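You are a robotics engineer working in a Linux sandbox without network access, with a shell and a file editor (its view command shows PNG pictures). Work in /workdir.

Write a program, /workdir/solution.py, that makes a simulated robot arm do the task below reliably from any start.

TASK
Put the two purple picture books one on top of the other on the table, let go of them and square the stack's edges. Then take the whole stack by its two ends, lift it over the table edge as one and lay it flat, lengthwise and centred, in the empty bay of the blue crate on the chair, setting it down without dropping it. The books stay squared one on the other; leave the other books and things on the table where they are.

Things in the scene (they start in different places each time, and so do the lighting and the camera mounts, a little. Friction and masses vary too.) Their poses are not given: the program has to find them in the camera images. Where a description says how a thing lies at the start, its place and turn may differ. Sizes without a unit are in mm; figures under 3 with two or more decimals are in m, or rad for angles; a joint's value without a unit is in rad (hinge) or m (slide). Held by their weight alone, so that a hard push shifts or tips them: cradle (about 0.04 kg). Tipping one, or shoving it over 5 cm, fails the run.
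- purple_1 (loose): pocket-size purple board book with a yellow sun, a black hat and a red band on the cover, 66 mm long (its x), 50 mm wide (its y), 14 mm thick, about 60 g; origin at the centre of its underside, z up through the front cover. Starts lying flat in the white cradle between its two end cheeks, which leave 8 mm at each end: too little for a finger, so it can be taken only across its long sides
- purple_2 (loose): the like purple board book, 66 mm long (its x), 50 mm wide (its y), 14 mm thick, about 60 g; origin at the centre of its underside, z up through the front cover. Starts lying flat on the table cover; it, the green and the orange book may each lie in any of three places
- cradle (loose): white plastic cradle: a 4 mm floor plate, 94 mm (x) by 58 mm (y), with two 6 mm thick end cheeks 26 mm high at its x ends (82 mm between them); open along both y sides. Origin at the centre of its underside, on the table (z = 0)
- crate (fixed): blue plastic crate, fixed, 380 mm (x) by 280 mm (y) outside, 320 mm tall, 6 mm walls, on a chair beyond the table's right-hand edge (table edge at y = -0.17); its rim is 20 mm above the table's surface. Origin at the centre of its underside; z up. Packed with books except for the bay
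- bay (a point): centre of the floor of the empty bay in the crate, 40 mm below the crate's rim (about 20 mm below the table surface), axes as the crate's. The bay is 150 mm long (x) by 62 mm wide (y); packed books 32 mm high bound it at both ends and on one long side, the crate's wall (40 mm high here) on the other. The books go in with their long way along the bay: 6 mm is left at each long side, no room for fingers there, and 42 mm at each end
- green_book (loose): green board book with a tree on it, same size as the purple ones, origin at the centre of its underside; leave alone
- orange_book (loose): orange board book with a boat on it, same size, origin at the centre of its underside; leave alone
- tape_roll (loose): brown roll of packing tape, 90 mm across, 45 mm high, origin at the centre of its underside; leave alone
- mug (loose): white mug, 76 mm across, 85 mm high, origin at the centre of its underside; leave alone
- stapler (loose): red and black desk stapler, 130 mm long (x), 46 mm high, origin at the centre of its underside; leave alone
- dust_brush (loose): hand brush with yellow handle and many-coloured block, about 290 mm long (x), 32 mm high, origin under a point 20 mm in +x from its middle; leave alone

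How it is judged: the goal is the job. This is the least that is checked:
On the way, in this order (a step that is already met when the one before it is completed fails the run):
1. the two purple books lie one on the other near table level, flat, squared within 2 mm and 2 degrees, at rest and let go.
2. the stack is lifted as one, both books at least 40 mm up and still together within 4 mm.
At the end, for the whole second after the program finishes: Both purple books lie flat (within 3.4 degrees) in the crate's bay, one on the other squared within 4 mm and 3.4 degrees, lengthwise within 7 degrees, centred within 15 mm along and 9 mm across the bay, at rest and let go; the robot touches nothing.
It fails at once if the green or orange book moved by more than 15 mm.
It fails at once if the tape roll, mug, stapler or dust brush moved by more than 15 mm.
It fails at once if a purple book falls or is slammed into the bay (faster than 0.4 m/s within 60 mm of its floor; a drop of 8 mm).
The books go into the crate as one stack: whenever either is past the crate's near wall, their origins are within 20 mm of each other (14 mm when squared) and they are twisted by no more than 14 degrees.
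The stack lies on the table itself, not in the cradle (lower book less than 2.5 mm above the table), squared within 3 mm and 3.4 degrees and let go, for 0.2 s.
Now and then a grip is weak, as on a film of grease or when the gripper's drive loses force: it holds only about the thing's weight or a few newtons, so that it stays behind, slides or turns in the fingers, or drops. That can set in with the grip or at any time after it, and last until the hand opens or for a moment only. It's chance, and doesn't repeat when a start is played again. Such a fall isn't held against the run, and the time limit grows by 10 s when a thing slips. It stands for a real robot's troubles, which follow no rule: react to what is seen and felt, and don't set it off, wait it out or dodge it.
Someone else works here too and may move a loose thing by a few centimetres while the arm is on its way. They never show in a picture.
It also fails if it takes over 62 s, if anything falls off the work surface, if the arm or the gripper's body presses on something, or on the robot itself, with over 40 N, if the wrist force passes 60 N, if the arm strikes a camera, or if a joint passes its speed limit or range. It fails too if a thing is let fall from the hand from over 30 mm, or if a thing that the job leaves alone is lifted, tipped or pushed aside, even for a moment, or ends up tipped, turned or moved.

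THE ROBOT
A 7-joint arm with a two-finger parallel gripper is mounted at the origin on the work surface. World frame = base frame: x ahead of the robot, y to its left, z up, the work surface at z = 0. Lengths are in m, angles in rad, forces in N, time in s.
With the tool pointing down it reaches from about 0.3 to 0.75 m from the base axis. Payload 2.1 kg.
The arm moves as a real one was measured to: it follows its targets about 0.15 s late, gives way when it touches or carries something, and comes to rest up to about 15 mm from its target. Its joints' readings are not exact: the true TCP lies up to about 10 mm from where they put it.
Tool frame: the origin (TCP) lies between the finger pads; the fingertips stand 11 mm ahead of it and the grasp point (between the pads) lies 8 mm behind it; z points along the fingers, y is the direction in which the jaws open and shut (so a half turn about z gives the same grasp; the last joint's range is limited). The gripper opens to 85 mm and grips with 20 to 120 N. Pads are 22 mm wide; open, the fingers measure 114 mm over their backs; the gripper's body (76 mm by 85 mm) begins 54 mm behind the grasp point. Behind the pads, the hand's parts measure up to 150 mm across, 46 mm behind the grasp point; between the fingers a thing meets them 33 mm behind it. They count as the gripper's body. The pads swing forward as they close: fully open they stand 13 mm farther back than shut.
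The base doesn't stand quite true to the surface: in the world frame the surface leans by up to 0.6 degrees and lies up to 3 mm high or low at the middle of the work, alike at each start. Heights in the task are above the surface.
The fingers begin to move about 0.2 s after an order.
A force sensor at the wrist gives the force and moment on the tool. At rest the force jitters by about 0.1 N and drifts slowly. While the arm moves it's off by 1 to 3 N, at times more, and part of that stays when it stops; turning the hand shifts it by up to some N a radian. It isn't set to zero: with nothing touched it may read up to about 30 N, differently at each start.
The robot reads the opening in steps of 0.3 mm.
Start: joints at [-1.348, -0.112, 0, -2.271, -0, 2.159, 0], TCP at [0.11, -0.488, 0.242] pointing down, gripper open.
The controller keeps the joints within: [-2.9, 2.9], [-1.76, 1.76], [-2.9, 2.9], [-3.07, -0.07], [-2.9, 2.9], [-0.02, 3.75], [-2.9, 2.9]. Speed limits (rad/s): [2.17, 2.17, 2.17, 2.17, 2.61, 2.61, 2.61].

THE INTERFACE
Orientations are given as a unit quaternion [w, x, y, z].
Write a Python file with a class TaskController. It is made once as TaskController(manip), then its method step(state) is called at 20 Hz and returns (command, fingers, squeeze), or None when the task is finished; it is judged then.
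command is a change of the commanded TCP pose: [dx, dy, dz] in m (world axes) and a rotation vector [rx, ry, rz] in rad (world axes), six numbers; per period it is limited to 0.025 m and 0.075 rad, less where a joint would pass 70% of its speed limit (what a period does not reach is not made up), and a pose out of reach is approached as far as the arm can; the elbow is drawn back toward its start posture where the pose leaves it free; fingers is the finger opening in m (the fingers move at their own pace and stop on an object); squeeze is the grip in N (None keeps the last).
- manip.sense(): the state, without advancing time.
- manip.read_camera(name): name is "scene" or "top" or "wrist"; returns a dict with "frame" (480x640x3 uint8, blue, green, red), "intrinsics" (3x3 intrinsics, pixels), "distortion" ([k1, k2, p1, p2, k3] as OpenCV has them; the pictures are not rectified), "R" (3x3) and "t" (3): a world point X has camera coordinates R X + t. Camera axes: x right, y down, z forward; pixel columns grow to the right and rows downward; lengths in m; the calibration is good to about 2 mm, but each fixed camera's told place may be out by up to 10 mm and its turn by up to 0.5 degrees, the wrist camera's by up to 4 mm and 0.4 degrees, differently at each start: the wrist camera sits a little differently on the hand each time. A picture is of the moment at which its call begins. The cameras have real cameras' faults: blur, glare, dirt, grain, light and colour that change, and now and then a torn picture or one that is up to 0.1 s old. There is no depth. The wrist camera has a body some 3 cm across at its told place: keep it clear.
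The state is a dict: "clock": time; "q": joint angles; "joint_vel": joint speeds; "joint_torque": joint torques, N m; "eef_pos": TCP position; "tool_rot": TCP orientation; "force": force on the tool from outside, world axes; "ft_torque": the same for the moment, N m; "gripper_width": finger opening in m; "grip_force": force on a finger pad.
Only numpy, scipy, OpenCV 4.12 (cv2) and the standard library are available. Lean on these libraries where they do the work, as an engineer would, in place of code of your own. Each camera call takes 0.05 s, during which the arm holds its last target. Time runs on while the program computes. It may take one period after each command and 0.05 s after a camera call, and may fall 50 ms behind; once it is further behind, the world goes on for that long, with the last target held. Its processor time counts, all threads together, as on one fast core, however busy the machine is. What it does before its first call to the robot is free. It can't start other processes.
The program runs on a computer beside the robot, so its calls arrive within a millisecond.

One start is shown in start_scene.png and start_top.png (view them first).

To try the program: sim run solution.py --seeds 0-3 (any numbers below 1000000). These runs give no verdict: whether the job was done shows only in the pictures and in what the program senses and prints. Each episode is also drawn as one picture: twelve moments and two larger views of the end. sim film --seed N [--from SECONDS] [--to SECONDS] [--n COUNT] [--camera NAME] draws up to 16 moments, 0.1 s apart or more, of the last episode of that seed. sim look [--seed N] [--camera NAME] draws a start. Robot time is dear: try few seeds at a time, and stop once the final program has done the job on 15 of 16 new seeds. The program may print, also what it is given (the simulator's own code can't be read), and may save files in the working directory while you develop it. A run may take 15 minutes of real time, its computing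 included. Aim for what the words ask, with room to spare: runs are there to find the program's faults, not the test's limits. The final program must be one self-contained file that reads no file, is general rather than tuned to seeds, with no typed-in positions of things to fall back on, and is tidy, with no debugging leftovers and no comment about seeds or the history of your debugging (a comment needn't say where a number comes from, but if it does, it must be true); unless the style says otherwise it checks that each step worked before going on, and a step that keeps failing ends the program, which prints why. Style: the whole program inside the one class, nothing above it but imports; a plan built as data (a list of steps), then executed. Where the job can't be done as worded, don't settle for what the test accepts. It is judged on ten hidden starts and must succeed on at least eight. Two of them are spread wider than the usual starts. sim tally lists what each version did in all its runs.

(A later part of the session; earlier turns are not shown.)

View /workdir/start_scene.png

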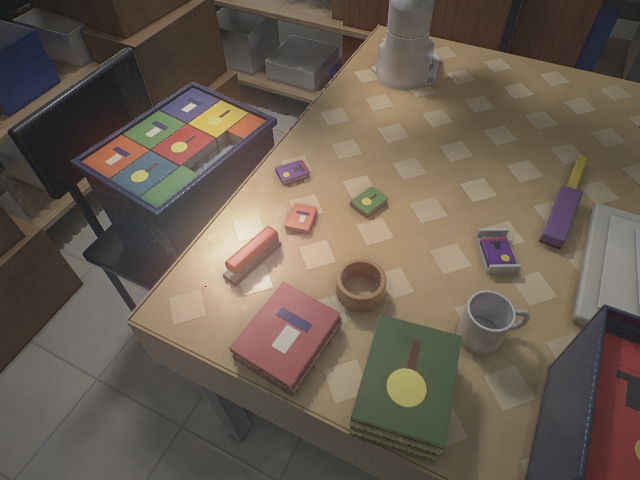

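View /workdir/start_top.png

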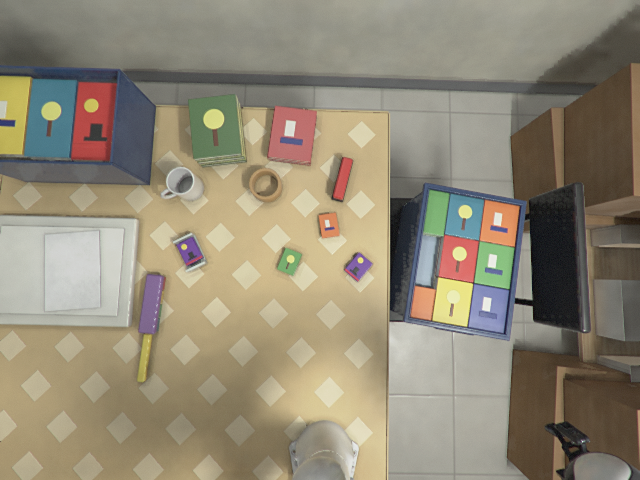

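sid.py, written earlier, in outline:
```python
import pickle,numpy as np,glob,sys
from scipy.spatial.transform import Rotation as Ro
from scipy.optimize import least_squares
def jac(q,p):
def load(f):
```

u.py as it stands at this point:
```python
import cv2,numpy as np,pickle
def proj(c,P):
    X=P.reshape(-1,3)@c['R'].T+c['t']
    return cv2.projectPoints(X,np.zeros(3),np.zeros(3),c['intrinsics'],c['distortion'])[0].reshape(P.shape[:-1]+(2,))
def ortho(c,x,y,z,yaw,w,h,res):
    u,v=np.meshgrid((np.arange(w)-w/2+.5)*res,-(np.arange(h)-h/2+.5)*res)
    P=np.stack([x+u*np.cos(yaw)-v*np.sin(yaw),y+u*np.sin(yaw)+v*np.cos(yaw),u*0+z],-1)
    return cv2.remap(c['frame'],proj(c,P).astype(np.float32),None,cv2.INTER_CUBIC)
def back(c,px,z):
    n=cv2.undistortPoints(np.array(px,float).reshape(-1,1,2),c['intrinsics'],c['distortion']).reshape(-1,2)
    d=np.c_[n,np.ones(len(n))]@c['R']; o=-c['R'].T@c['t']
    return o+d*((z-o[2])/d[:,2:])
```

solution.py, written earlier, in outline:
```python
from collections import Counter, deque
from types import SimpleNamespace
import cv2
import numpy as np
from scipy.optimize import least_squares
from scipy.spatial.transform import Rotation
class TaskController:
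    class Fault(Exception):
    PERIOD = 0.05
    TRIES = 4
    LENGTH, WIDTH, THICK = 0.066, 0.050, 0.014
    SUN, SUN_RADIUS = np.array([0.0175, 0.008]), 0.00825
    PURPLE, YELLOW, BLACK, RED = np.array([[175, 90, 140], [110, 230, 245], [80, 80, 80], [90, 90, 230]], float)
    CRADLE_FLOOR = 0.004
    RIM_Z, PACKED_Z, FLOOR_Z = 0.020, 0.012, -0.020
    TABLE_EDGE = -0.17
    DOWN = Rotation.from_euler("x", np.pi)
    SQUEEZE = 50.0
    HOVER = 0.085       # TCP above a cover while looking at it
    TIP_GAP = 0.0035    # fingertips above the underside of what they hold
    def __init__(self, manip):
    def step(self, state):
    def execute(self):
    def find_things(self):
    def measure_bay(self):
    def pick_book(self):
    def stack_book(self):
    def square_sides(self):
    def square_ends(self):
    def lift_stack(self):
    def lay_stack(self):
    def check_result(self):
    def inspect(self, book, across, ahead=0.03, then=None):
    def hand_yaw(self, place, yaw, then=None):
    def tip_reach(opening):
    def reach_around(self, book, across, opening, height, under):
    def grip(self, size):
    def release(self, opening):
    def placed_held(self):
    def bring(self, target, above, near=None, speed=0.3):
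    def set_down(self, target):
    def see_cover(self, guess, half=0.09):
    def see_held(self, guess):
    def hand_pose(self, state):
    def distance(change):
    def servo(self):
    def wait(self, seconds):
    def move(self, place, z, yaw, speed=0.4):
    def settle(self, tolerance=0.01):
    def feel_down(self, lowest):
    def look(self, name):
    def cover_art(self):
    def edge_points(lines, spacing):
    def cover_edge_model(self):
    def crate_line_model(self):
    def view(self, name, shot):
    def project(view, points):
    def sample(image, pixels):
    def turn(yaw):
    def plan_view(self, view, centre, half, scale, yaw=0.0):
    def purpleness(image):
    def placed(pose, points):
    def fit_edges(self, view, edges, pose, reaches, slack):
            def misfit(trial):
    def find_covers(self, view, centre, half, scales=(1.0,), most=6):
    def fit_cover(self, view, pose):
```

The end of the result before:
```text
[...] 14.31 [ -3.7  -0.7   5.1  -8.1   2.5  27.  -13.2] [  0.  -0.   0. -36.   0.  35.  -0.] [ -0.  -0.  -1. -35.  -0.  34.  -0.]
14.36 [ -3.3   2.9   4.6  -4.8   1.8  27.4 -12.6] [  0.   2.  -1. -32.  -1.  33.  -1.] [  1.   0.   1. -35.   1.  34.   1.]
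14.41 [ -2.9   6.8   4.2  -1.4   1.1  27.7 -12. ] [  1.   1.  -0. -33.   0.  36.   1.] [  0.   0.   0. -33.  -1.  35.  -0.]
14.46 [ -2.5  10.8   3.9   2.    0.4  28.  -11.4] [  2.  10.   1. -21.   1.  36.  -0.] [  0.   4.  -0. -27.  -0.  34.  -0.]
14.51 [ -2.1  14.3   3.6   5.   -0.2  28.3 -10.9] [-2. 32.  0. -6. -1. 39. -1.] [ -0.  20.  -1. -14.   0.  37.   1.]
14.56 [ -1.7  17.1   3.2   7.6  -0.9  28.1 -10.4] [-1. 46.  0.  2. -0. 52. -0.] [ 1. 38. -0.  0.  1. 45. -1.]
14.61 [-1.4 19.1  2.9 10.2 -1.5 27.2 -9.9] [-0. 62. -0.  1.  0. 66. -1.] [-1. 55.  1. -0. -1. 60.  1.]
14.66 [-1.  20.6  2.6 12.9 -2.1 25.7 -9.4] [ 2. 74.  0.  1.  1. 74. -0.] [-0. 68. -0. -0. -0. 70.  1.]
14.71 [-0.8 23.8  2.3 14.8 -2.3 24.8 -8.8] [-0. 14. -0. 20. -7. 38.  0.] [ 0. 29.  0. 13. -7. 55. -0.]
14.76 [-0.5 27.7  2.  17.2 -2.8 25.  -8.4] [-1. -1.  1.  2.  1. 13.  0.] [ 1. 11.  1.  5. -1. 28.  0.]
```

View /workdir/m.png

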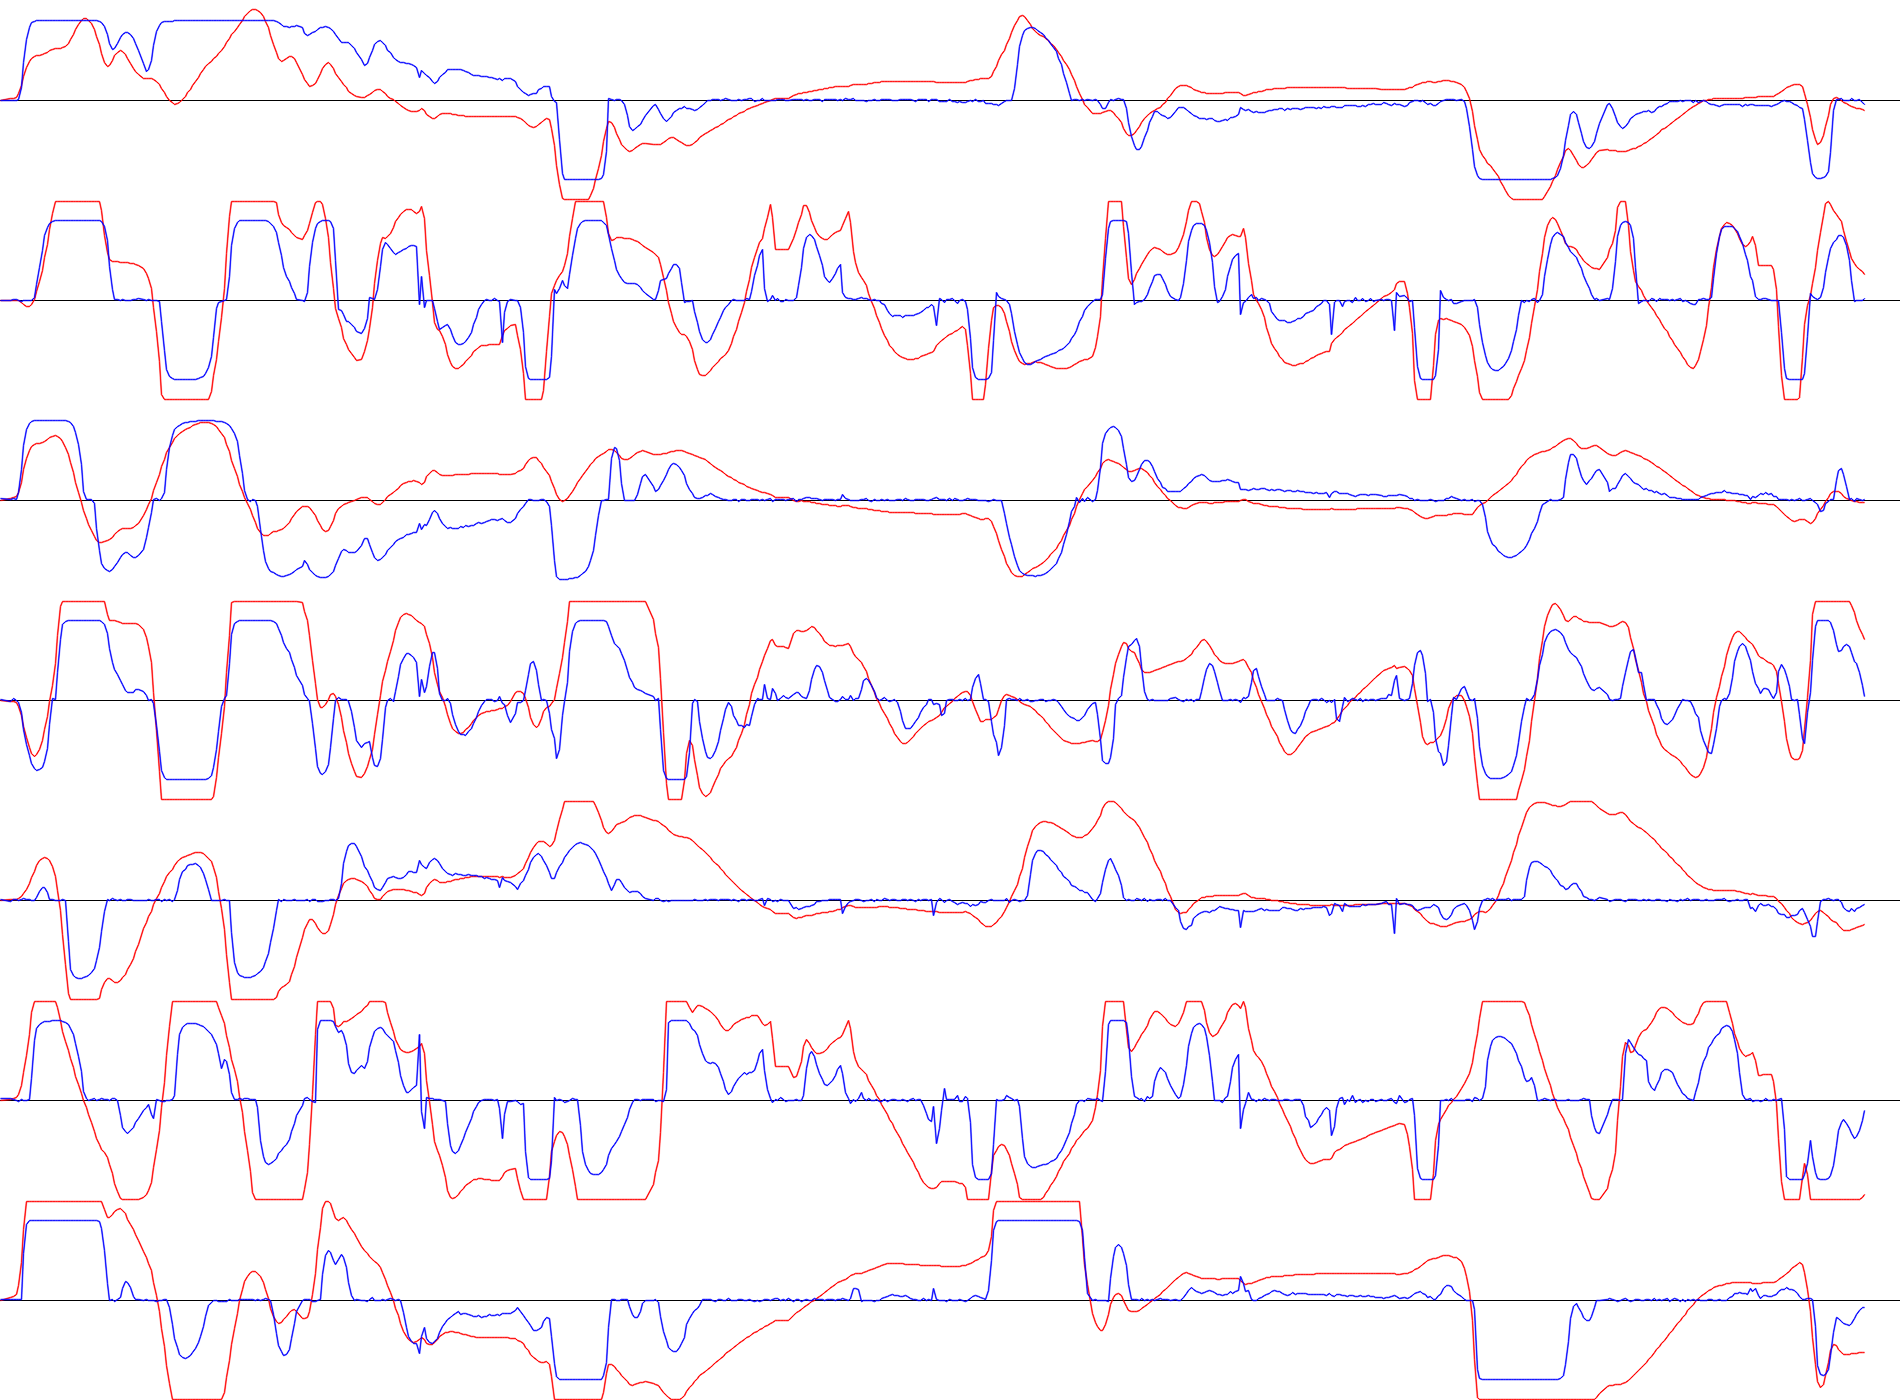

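```bash
cd /workdir; cat > sid3.py <<'E'
from sid import *
DOWN=Ro.from_euler('x',np.pi)
def fk(q):
    R=np.eye(3);o=np.zeros(3)
    for (a,d,al),t in zip(DH,q):
        o=o+R[:,0]*a; R=R@Ro.from_euler('XZ',[al*np.pi/2,t]).as_matrix(); o=o+R[:,2]*d
    return o+R[:,2]*.269,R
Kq=np.array([40,30,50,25,35,25,10.]);Kqd=np.array([4,6,5,5,3,2,1.]);Kx=np.array([750,750,750,15,15,15.]);Kxd=np.array([37,37,37,2,2,2.])
for f in sorted(glob.glob('d/r*'))[-2:]:
  t,pose,sent,J,qd,L=load(f); q=np.array([l[0]['q'] for l in L]); qdd=np.gradient(qd,t,axis=0)
  off=fk(q[0])[1].T@Ro.from_quat(L[0][0]['tool_rot'],scalar_first=True).as_matrix()
  for k in (.02,.03,.05,.1):
    qc=q[0].copy();Q=[]
    for s in sent:
        Rg=(Ro.from_euler('zyx',s[[5,4,3]])*DOWN).as_matrix()
        for it in range(3):
            p,R=fk(qc);j=jac(qc,p)[0];pi=np.linalg.pinv(j)
            qc=qc+pi@np.r_[s[:3]-p,Ro.from_matrix(Rg@(R@off).T).as_rotvec()]+(it==0)*k*(np.eye(7)-pi@j)@(q[0]-qc)
        Q.append(qc)
    Q=np.array(Q); Qd=np.array([np.interp(t-.05,t,Q[:,i]) for i in range(7)]).T; e=Qd-q
    out=[]
    for i in range(7):
        m=np.abs(qd[:,i])>.012
        A=np.c_[np.sign(qd[:,i]),qd[:,i],qdd[:,i],np.ones(len(t))][m]
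        x=np.linalg.lstsq(A,e[m,i],rcond=None)[0]; out.append(np.r_[x*1000,np.std(A@x-e[m,i])*1000])
    print(k);print(np.round(np.array(out).T,1))
E
python3 sid3.py
```

```text
0.02
[[-209.7   14.2 -163.6    6.8  -90.3   22.9  -40.3]
 [ 890.6  185.3  369.9  222.7   60.1  204.3  245.8]
 [ 120.5   15.1  -24.1   15.7    8.8   20.3   12.3]
 [-209.7   38.5  214.1   13.4 -235.   -30.    91.2]
 [ 172.    35.9  145.7   16.7  128.3   30.3  119.2]]
0.03
[[-204.5   14.2 -165.3    6.7  -90.1   22.7  -41.1]
 [ 889.6  186.5  370.4  222.8   67.9  203.9  249. ]
 [ 120.9   15.7  -29.4   15.8   11.2   20.3   14.5]
 [-204.5   36.9  203.3   13.1 -229.7  -29.    87.1]
 [ 176.3   35.6  149.8   16.6  127.6   29.9  119.1]]
0.05
[[-198.9   14.5 -165.2    6.7  -89.2   22.4  -43.2]
 [ 874.1  186.1  377.3  222.8   55.9  203.1  252.1]
 [ 118.5   16.6  -38.6   15.9   15.4   20.2   17.9]
 [-198.9   35.8  194.6   12.9 -226.2  -28.    83.2]
 [ 184.7   35.5  158.6   16.5  127.3   29.6  119.1]]
0.1
[[-193.5   14.4 -165.1    6.6  -89.9   22.3  -46.9]
 [ 845.1  184.2  426.9  222.7   28.3  202.3  253.4]
 [ 104.2   17.8  -44.4   16.    22.7   20.1   22.1]
 [-193.5   35.1  188.4   12.7 -222.9  -27.3   79.8]
 [ 195.2   35.3  171.4   16.4  126.7   29.2  118.9]]
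0.02
[[ -27.3   18.5   15.3    8.1  -18.1   26.8   -7.2]
 [ 428.3  154.4 -485.2  217.5 -208.5  126.5  192.2]
 [  43.1   15.2    5.5   12.9   -0.1   14.8   18.1]
 [-269.2   26.5  278.9    9.7 -195.8  -17.1  122.3]
 [ 115.9   27.   119.1   15.3   86.9   21.9   77.3]]
0.03
[[ -20.1   18.5   20.5    8.1  -19.7   26.7   -6. ]
 [ 439.1  153.3 -505.9  217.3 -197.   128.   189.8]
 [  41.    15.5    6.8   13.     4.8   14.7   18.3]
 [-265.5   25.4  274.1    9.5 -189.6  -16.3  121.4]
 [ 115.4   25.5  123.1   15.1   80.8   20.9   75.1]]
0.05
[[ -17.2   18.4   20.4    8.1  -24.3   26.7   -6.5]
 [ 467.6  151.5 -500.5  217.4 -178.6  129.9  188.6]
 [  39.9   16.1    8.4   13.    11.3   14.6   18.3]
 [-262.4   24.7  269.5    9.3 -184.3  -15.6  121.3]
 [ 118.5   24.5  131.7   14.9   76.3   20.1   74.2]]
0.1
[[ -19.6   17.8   13.8    7.9  -28.    26.8   -8.6]
 [ 504.4  148.1 -455.5  217.4 -197.5  132.5  190.3]
 [  38.7   17.    12.8   13.2   19.7   14.4   17.7]
 [-259.    24.4  264.7    9.2 -180.8  -15.2  121.4]
 [ 124.5   24.   142.2   14.8   73.8   19.6   74.5]]
```

```bash
cd /workdir; sed -i 's/@(q\[0\]-qc)/@((q[0]-qc)*[0,0,1,0,0,0,0])/; s/(.02,.03,.05,.1)/(.03,.05,.075,.1)/' sid3.py; python3 sid3.py
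```

```text
0.03
[[-36.1  17.2 -20.7   8.1   5.5  21.1  12.7]
 [235.8 185.9 174.3 219.4 100.1 194.1 189.2]
 [ 16.7  15.4  12.6  15.6   9.6  17.6   8.4]
 [-36.1   2.   46.2   5.9 -47.5  -6.6  14.3]
 [ 30.    9.5  27.5  12.3  23.2  15.3  30.3]]
0.05
[[ 22.3  15.4 -10.5   8.1  17.5  21.1  18.7]
 [118.6 192.4 289.6 219.5 198.8 196.5 191.1]
 [-23.2  16.   32.2  15.7  14.3  17.2  10.2]
 [ 22.3  -4.8 -44.2   4.7  13.8  -3.9 -15. ]
 [ 23.6   8.3  16.2  12.    6.1  15.1  10.8]]
0.075
[[  54.3   14.1  -23.8    8.    15.6   20.9   17.7]
 [ 109.6  196.   454.8  219.6  285.4  198.2  198.9]
 [ -52.4   16.4   53.2   15.8   19.2   17.1   12.3]
 [  54.3   -7.6 -111.3    4.2   49.7   -2.9  -33.5]
 [  52.6    8.5   40.    11.9   20.6   15.2   10. ]]
0.1
[[  68.1   13.6  -41.2    8.     9.9   20.8   15.3]
 [ 144.9  197.4  585.3  219.7  339.2  198.8  205.4]
 [ -70.5   16.6   70.9   15.8   22.8   17.1   14. ]
 [  68.1   -8.7 -151.8    4.1   67.6   -2.6  -43.5]
 [  69.6    8.7   54.7   11.9   26.4   15.2   13. ]]
0.03
[[-33.8  17.  -26.8   8.8 -22.8  27.2   3.3]
 [211.9 157.3 189.6 214.9 447.  127.9 189.5]
 [ 18.2  15.7  10.4  13.    1.1  14.2  10.9]
 [-26.7   3.1  29.3   5.4 -13.2  -2.9   7.9]
 [ 41.7  10.9  44.4  13.3  40.5  11.9  28.8]]
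0.05
[[ 20.5  17.   19.5   8.9  19.9  26.9  18.2]
 [153.1 152.   42.4 214.1 135.2 131.8 175. ]
 [  2.8  16.   22.4  13.1  19.1  14.2  11.2]
 [  7.8  -0.2  -7.7   4.8   5.4  -0.9  -4.7]
 [ 13.6   9.7  23.2  13.1   4.9  11.5  11. ]]
0.075
[[ 54.2  17.   51.9   8.9  43.7  26.6  25. ]
 [144.5 148.  -87.7 213.7 -94.6 134.1 169.5]
 [ -9.2  16.2  35.5  13.2  34.4  14.2  11.9]
 [ 27.5  -1.6 -28.3   4.5  14.   -0.1 -10.7]
 [ 35.6  10.   54.7  13.   28.1  11.6  21.9]]
0.1
[[  70.5   17.1   69.3    8.9   53.8   26.5   27.1]
 [ 159.4  145.7 -168.6  213.4 -229.3  135.2  168.2]
 [ -17.2   16.3   46.6   13.2   44.6   14.2   12.5]
 [  37.2   -2.2  -38.5    4.4   17.6    0.2  -13.1]
 [  50.3   10.3   75.7   12.9   41.2   11.6   29.9]]
```

```bash
cd /workdir; python3 - <<'E'
s=open('sid3.py').read()
s=s[:s.index("    Q=np.array(Q)")].replace("(.03,.05,.075,.1)","(.044,.047,.05)")+'''    Q=np.array(Q)
    ok=np.array([l[0]['grip_force']==0 or l[0]['grip_force']>20 for l in L])
    def res(x,show=0):
        Qd=np.array([np.interp(t-x[0],t,Q[:,i]) for i in range(7)]).T; e=Qd-q
        g=x[1:5]
        Kp=np.einsum('nki,k,nkj->nij',J,Kx*np.repeat(g[:2],3),J)+np.diag(Kq);Kd=np.einsum('nki,k,nkj->nij',J,Kxd*np.repeat(g[2:],3),J)
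        tau=np.einsum('nij,nj->ni',Kp,e)-np.einsum('nij,nj->ni',Kd,qd); r=[];o=[]
        for i in range(7):
            m=(np.abs(qd[:,i])>.012)&ok
            A=np.c_[np.sign(qd[:,i]),qd[:,i],qdd[:,i],np.ones(len(t))][m]
            b=np.linalg.lstsq(A,tau[m,i],rcond=None)[0]; r.append((A@b-tau[m,i])/Kp[m,i,i]**.5/Kq[i]**.5*1000); o.append(np.r_[b,np.median(np.abs(r[-1]))])
        if show: print(np.array(o).T)
        return np.concatenate(r)
    r=least_squares(res,[.05,1,1,1,1],loss='soft_l1',bounds=([0,0,0,0,0],[.2,3,3,3,3]));print(k,r.x,r.cost);res(r.x,1)
'''
open('sid4.py','w').write(s)
E
python3 sid4.py
```

```text
0.044 [0.115 0.247 0.681 0.    0.765] 3253.061086854028
[[ 0.39   0.628 -0.006  0.523  0.653  0.977  0.279]
 [ 6.208  4.136 11.938  5.1    3.234  2.125  1.067]
 [ 0.464  0.577  0.808  0.423  0.075  0.064  0.042]
 [ 0.39  -0.101 -0.306  0.343  0.072 -0.008  0.022]
 [ 4.324  2.385  5.781  4.458  4.653  1.371  0.986]]
0.047 [0.114 0.254 0.642 0.    0.711] 3684.6165810210805
[[ 0.665  0.632  0.054  0.537  0.685  0.981  0.277]
 [ 6.093  4.141 13.093  5.242  3.605  2.048  1.135]
 [ 0.338  0.601  0.932  0.435  0.101  0.056  0.044]
 [ 0.665 -0.098 -0.822  0.332  0.32   0.001 -0.029]
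 [ 5.565  2.276  6.84   4.348  3.816  1.885  0.632]]
0.05 [0.115 0.277 0.721 0.    0.739] 4454.570580428728
[[ 0.915  0.636  0.108  0.57   0.727  1.022  0.291]
 [ 5.998  4.15  14.171  5.287  3.627  1.917  1.207]
 [ 0.253  0.622  1.048  0.457  0.109  0.035  0.043]
 [ 0.915 -0.113 -1.277  0.345  0.527  0.012 -0.077]
 [ 7.748  2.443  7.855  4.467  4.323  2.576  0.763]]
0.044 [0.115 0.221 0.273 0.    0.39 ] 10975.384320496825
[[ 0.222  0.632  0.369  0.502  0.468  0.838  0.193]
 [ 7.434  4.461  7.023  5.005  3.451  2.126  1.034]
 [ 0.799  0.748  0.744  0.414  0.007  0.084  0.037]
 [ 0.092 -0.169  0.303  0.316  0.091  0.051 -0.028]
 [ 3.321  3.291  7.218  3.806  6.464  2.243  4.431]]
0.047 [0.107 0.203 0.291 0.    0.426] 9398.502556095533
[[ 0.479  0.633  0.658  0.485  0.645  0.838  0.213]
 [ 7.723  4.608  6.639  5.24   2.215  2.26   1.106]
 [ 0.736  0.763  0.819  0.439  0.124  0.107  0.048]
 [ 0.238 -0.163  0.078  0.298  0.16   0.051 -0.041]
 [ 3.166  3.227  6.292  3.761  4.286  2.262  3.055]]
0.05 [0.1   0.211 0.376 0.    0.523] 9624.39363847657
[[ 0.693  0.649  0.923  0.497  0.816  0.867  0.241]
 [ 8.375  4.849  6.84   5.53   0.843  2.369  1.186]
 [ 0.758  0.826  0.901  0.495  0.205  0.113  0.061]
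 [ 0.38  -0.173 -0.092  0.303  0.226  0.062 -0.053]
 [ 4.418  3.528  7.481  3.978  3.263  2.402  2.781]]
```

```bash
cd /workdir; python3 - <<'E'
s=open('sid4.py').read().replace("(.044,.047,.05)","(.045,)")
s=s.replace("*np.repeat(g[2:],3)","*np.repeat(g[2:],3)*0")
s=s.replace("; r=[];o=[]","-x[3]*np.einsum('nki,nkj,nj->ni',JW,JW,qdd); r=[];o=[]")
s=s.replace("    Q=np.array(Q)\n","    Q=np.array(Q);JW=np.array([jac(l[0]['q'],l[0]['eef_pos']+[0,0,.25])[0][:3] for l in L])\n").replace("[.2,3,3,3,3]","[.2,3,3,30,3]")
open('sid5.py','w').write(s)
E
python3 sid5.py
```

```text
0.045 [0.127 0.215 0.    0.101 1.   ] 4620.933308210746
[[ 0.489  0.651 -0.132  0.46   0.601  0.799  0.186]
 [ 4.834  3.383 11.434  4.914  3.483  1.805  1.13 ]
 [ 0.108  0.472  0.829  0.283  0.102  0.05  -0.003]
 [ 0.489 -0.044 -0.668  0.26   0.144 -0.026 -0.096]
 [ 6.576  1.425  5.986  3.907  2.597  1.705 10.298]]
0.045 [0.123 0.222 0.    0.759 1.   ] 11090.426361562884
[[ 0.284  0.625  0.483  0.462  0.504  0.768  0.154]
 [ 7.023  4.308  5.818  5.03   3.478  1.897  1.062]
 [ 0.425  0.515  0.464  0.258  0.065  0.081  0.02 ]
 [ 0.142 -0.172  0.216  0.296  0.101  0.045 -0.026]
 [ 3.715  2.461  7.189  3.451  6.247  2.37   7.046]]
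```

```bash
cd /workdir; cat > t3.py <<'E'
from u import *; import glob
from solution import TaskController as T
from scipy.optimize import least_squares
np.set_printoptions(precision=2,suppress=True,linewidth=200)
t=T(None); obs=[]
pts,nrm,ch=t.cover_edges
key=[('sun',) if np.linalg.norm(p[:2]-t.SUN)<.009 else (tuple(n.round(1)[:2]+0),round(float(p@n)*1000,1)) for p,n in zip(pts,nrm)]
ks=sorted(set(key),key=str); idx=np.array([ks.index(k) for k in key]); sun=idx==ks.index(('sun',))
outl=np.array([len(k)>1 and k[1] in(25.,33.) for k in key])
for f in sorted(glob.glob('d/r*')):
  L,P=pickle.load(open(f,'rb'))
  for n,s,c in P:
    if n!='wrist':continue
    v=t.view(n,c)
    for z in (.025,s['eef_pos'][2]+.01):
      for k in t.find_covers(v,np.r_[s['eef_pos'][:2],z],(.12,.12),(.9,.95,1,1.05,1.1),3)[:1]:
        p,q=t.fit_cover(v,k.pose)
        if q<.55: continue
        off=np.linspace(-.0012,.0012,49); X=t.placed(p,pts); N=t.placed(p,nrm)-p[:3]
        rays=t.project(v,X[:,None]+off[:,None]*N[:,None]); sl=np.einsum('nkc,nc->nk',np.gradient(t.sample(v.image,rays),axis=1),ch)
        w=np.maximum(sl-.6*sl.max(1,keepdims=True),0)+1e-9; d=(w*off).sum(1)/w.sum(1)
        ok=(sl.max(1)>.5)&~(outl&(((v.eye-X)*N).sum(1)>.005))
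        al=t.project(v,X+.001*np.cross(N,[0,0,1]))-rays[:,24]; ac=al[:,::-1]*[1,-1]/np.linalg.norm(al,axis=1)[:,None]
        obs.append((v,p,t.project(v,X+d[:,None]*N),ac,ok))
print(len(obs))
def res(x):
    a=x[:len(ks)]; P=pts+(a[idx]*~outl)[:,None]*nrm*.001; P[sun,:2]+=x[len(ks):len(ks)+2]*.001
    r=[]
    for (v,p,q,ac,ok),u in zip(obs,x[len(ks)+2:].reshape(-1,6)):
        pp=p+u*[.001,.001,.001,.01,.01,.01]; r+=[((t.project(v,t.placed(pp,P))-q)*ac).sum(1)[ok],pp[4:]*50]
    return np.concatenate(r+[a*.01])
r=least_squares(res,np.zeros(len(ks)+2+6*len(obs)),loss='cauchy',f_scale=.4,max_nfev=25)
for k,a in zip(ks,r.x): print(k,round(a,2))
print(r.x[len(ks):len(ks)+2],np.median(abs(r.fun))); print(r.x[len(ks)+2:].reshape(-1,6)[:,2])
E
python3 t3.py
python3 - <<'E'
from u import *; import glob
L,P=pickle.load(open(sorted(glob.glob('d/r*'))[0],'rb')); W=[c for n,s,c in P if n=='wrist']
L,P=pickle.load(open(sorted(glob.glob('d/r*'))[1],'rb')); V=[c for n,s,c in P if n=='wrist']
out=[]
for c,a in((W[0],(.549,-.321,.020,-.205)),(V[0],(.4955,-.2893,.0217,.1723))):
    im=ortho(c,*a,1800,800,.00025)
    for x in range(0,1800,20): cv2.line(im,(x,395 if x%100 else 385),(x,405),(0,0,0),1)
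    for y in range(0,800,20): cv2.line(im,(895 if y%100 else 885,y),(905,y),(0,0,0),1)
    out.append(im)
cv2.imwrite('m.png',np.vstack(out))
E
```

View /workdir/m.png

```text
31
('sun',) 0.11
((np.float64(-1.0), np.float64(0.0)), 26.4) 0.19
((np.float64(-1.0), np.float64(0.0)), 3.3) -0.3
((np.float64(0.0), np.float64(-1.0)), -13.0) -0.09
((np.float64(0.0), np.float64(-1.0)), -6.8) -0.3
((np.float64(0.0), np.float64(-1.0)), 25.0) 0.0
((np.float64(0.0), np.float64(1.0)), -13.0) 0.01
((np.float64(0.0), np.float64(1.0)), -6.8) -0.21
((np.float64(0.0), np.float64(1.0)), 25.0) -0.0
((np.float64(1.0), np.float64(0.0)), -23.7) 0.1
((np.float64(1.0), np.float64(0.0)), 33.0) 0.0
[0.64 0.09] 0.11814285869151872
[-0.32 -0.23 -0.23  0.14  0.14  0.16  0.2   0.17  0.16 -0.55 -0.18 -0.12  0.14  0.12 -0.21  0.12 -0.17  0.11 -0.14 -0.13 -1.36 -0.78 -0.75 -0.58 -0.59 -0.57 -0.55 -0.62 -0.58 -0.57 -0.45]
```

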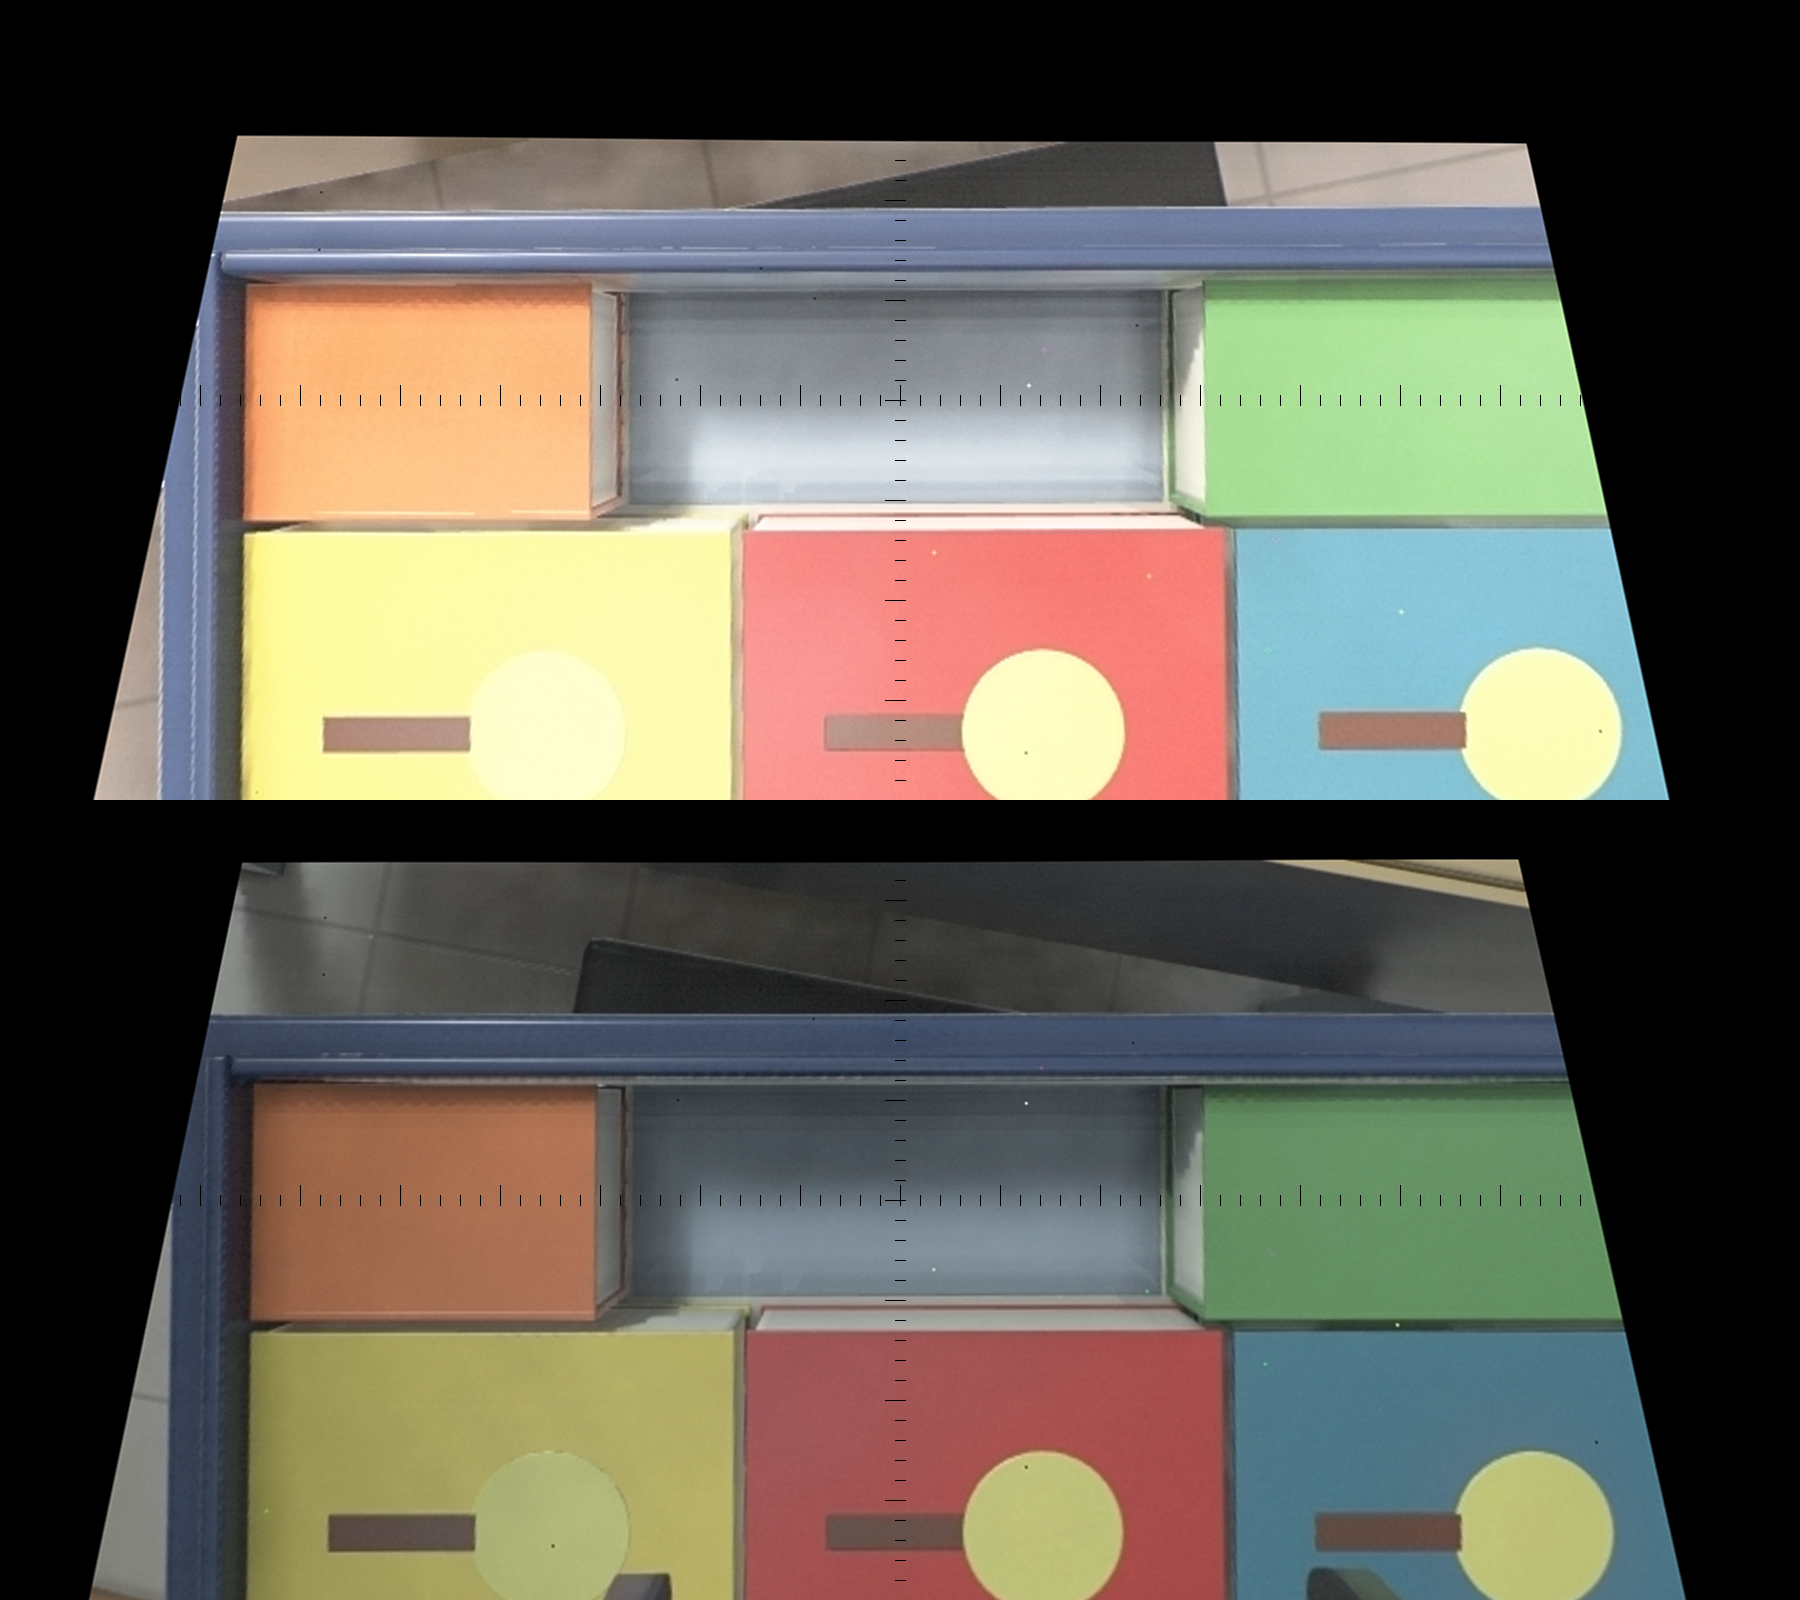

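```bash
cd /workdir; cat > t4.py <<'E'
from u import *; import glob
from solution import TaskController as T
log,pics=pickle.load(open('d/probe.pkl','rb')); t=T(None); top=pics[0][2]
def ev(v,pose):
    im,_,_=t.plan_view(v,pose[:3]+[0,0,.006],(.07,.07),.002,pose[3]); tan=np.log(im[...,2]+25)-np.log(im[...,0]+25)
    y,x=np.abs(np.mgrid[-35:36,-35:36])*2
    return np.median(tan[np.maximum(x,y)>58])-np.median(tan[(x>37)&(x<48)&(y<23)])
for i in [1,2,3,4,5,6]+list(range(9,29)):
    v=t.view('top',dict(top,frame=cv2.imread(f'pics/look_{i}.png')))
    cs=sorted(t.find_covers(v,np.array([.52,.17,.016]),(.3,.37),most=10)[:2],key=lambda c:c.pose[1]); print(i,[round(float(ev(v,c.pose)),2) for c in cs],end=' | ')
for f in sorted(glob.glob('d/r*')):
  L,P=pickle.load(open(f,'rb'))
  for n,s,c in P[:2]:
    v=t.view(n,c);cs=sorted(t.find_covers(v,np.array([.52,.17,.016]),(.3,.37),most=10)[:2],key=lambda c:c.pose[1]); print(n,[round(float(ev(v,c.pose)),2) for c in cs])
E
python3 t4.py
```

```text
1 [0.04, 0.21] | 2 [-0.0, 0.24] | 3 [-0.01, 0.26] | 4 [0.0, 0.25] | 5 [0.01, 0.28] | 6 [-0.01, 0.05] | 9 [0.01, 0.28] | 10 [0.02, 0.28] | 11 [0.01, 0.24] | 12 [0.01, 0.08] | 13 [0.29, -0.01] | 14 [-0.05, 0.21] | 15 [0.01, 0.29] | 16 [0.0, 0.15] | 17 [0.03, 0.28] | 18 [0.01, 0.27] | 19 [0.0, 0.25] | 20 [0.02, 0.24] | 21 [-0.03, 0.21] | 22 [0.0, 0.28] | 23 [-0.0, 0.27] | 24 [0.01, 0.28] | 25 [-0.02, 0.28] | 26 [0.0, 0.23] | 27 [0.05, 0.26] | 28 [0.04, 0.25] | top [0.04, 0.21]
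scene [0.05, 0.29]
top [-0.0, 0.24]
scene [-0.0, 0.2]
```

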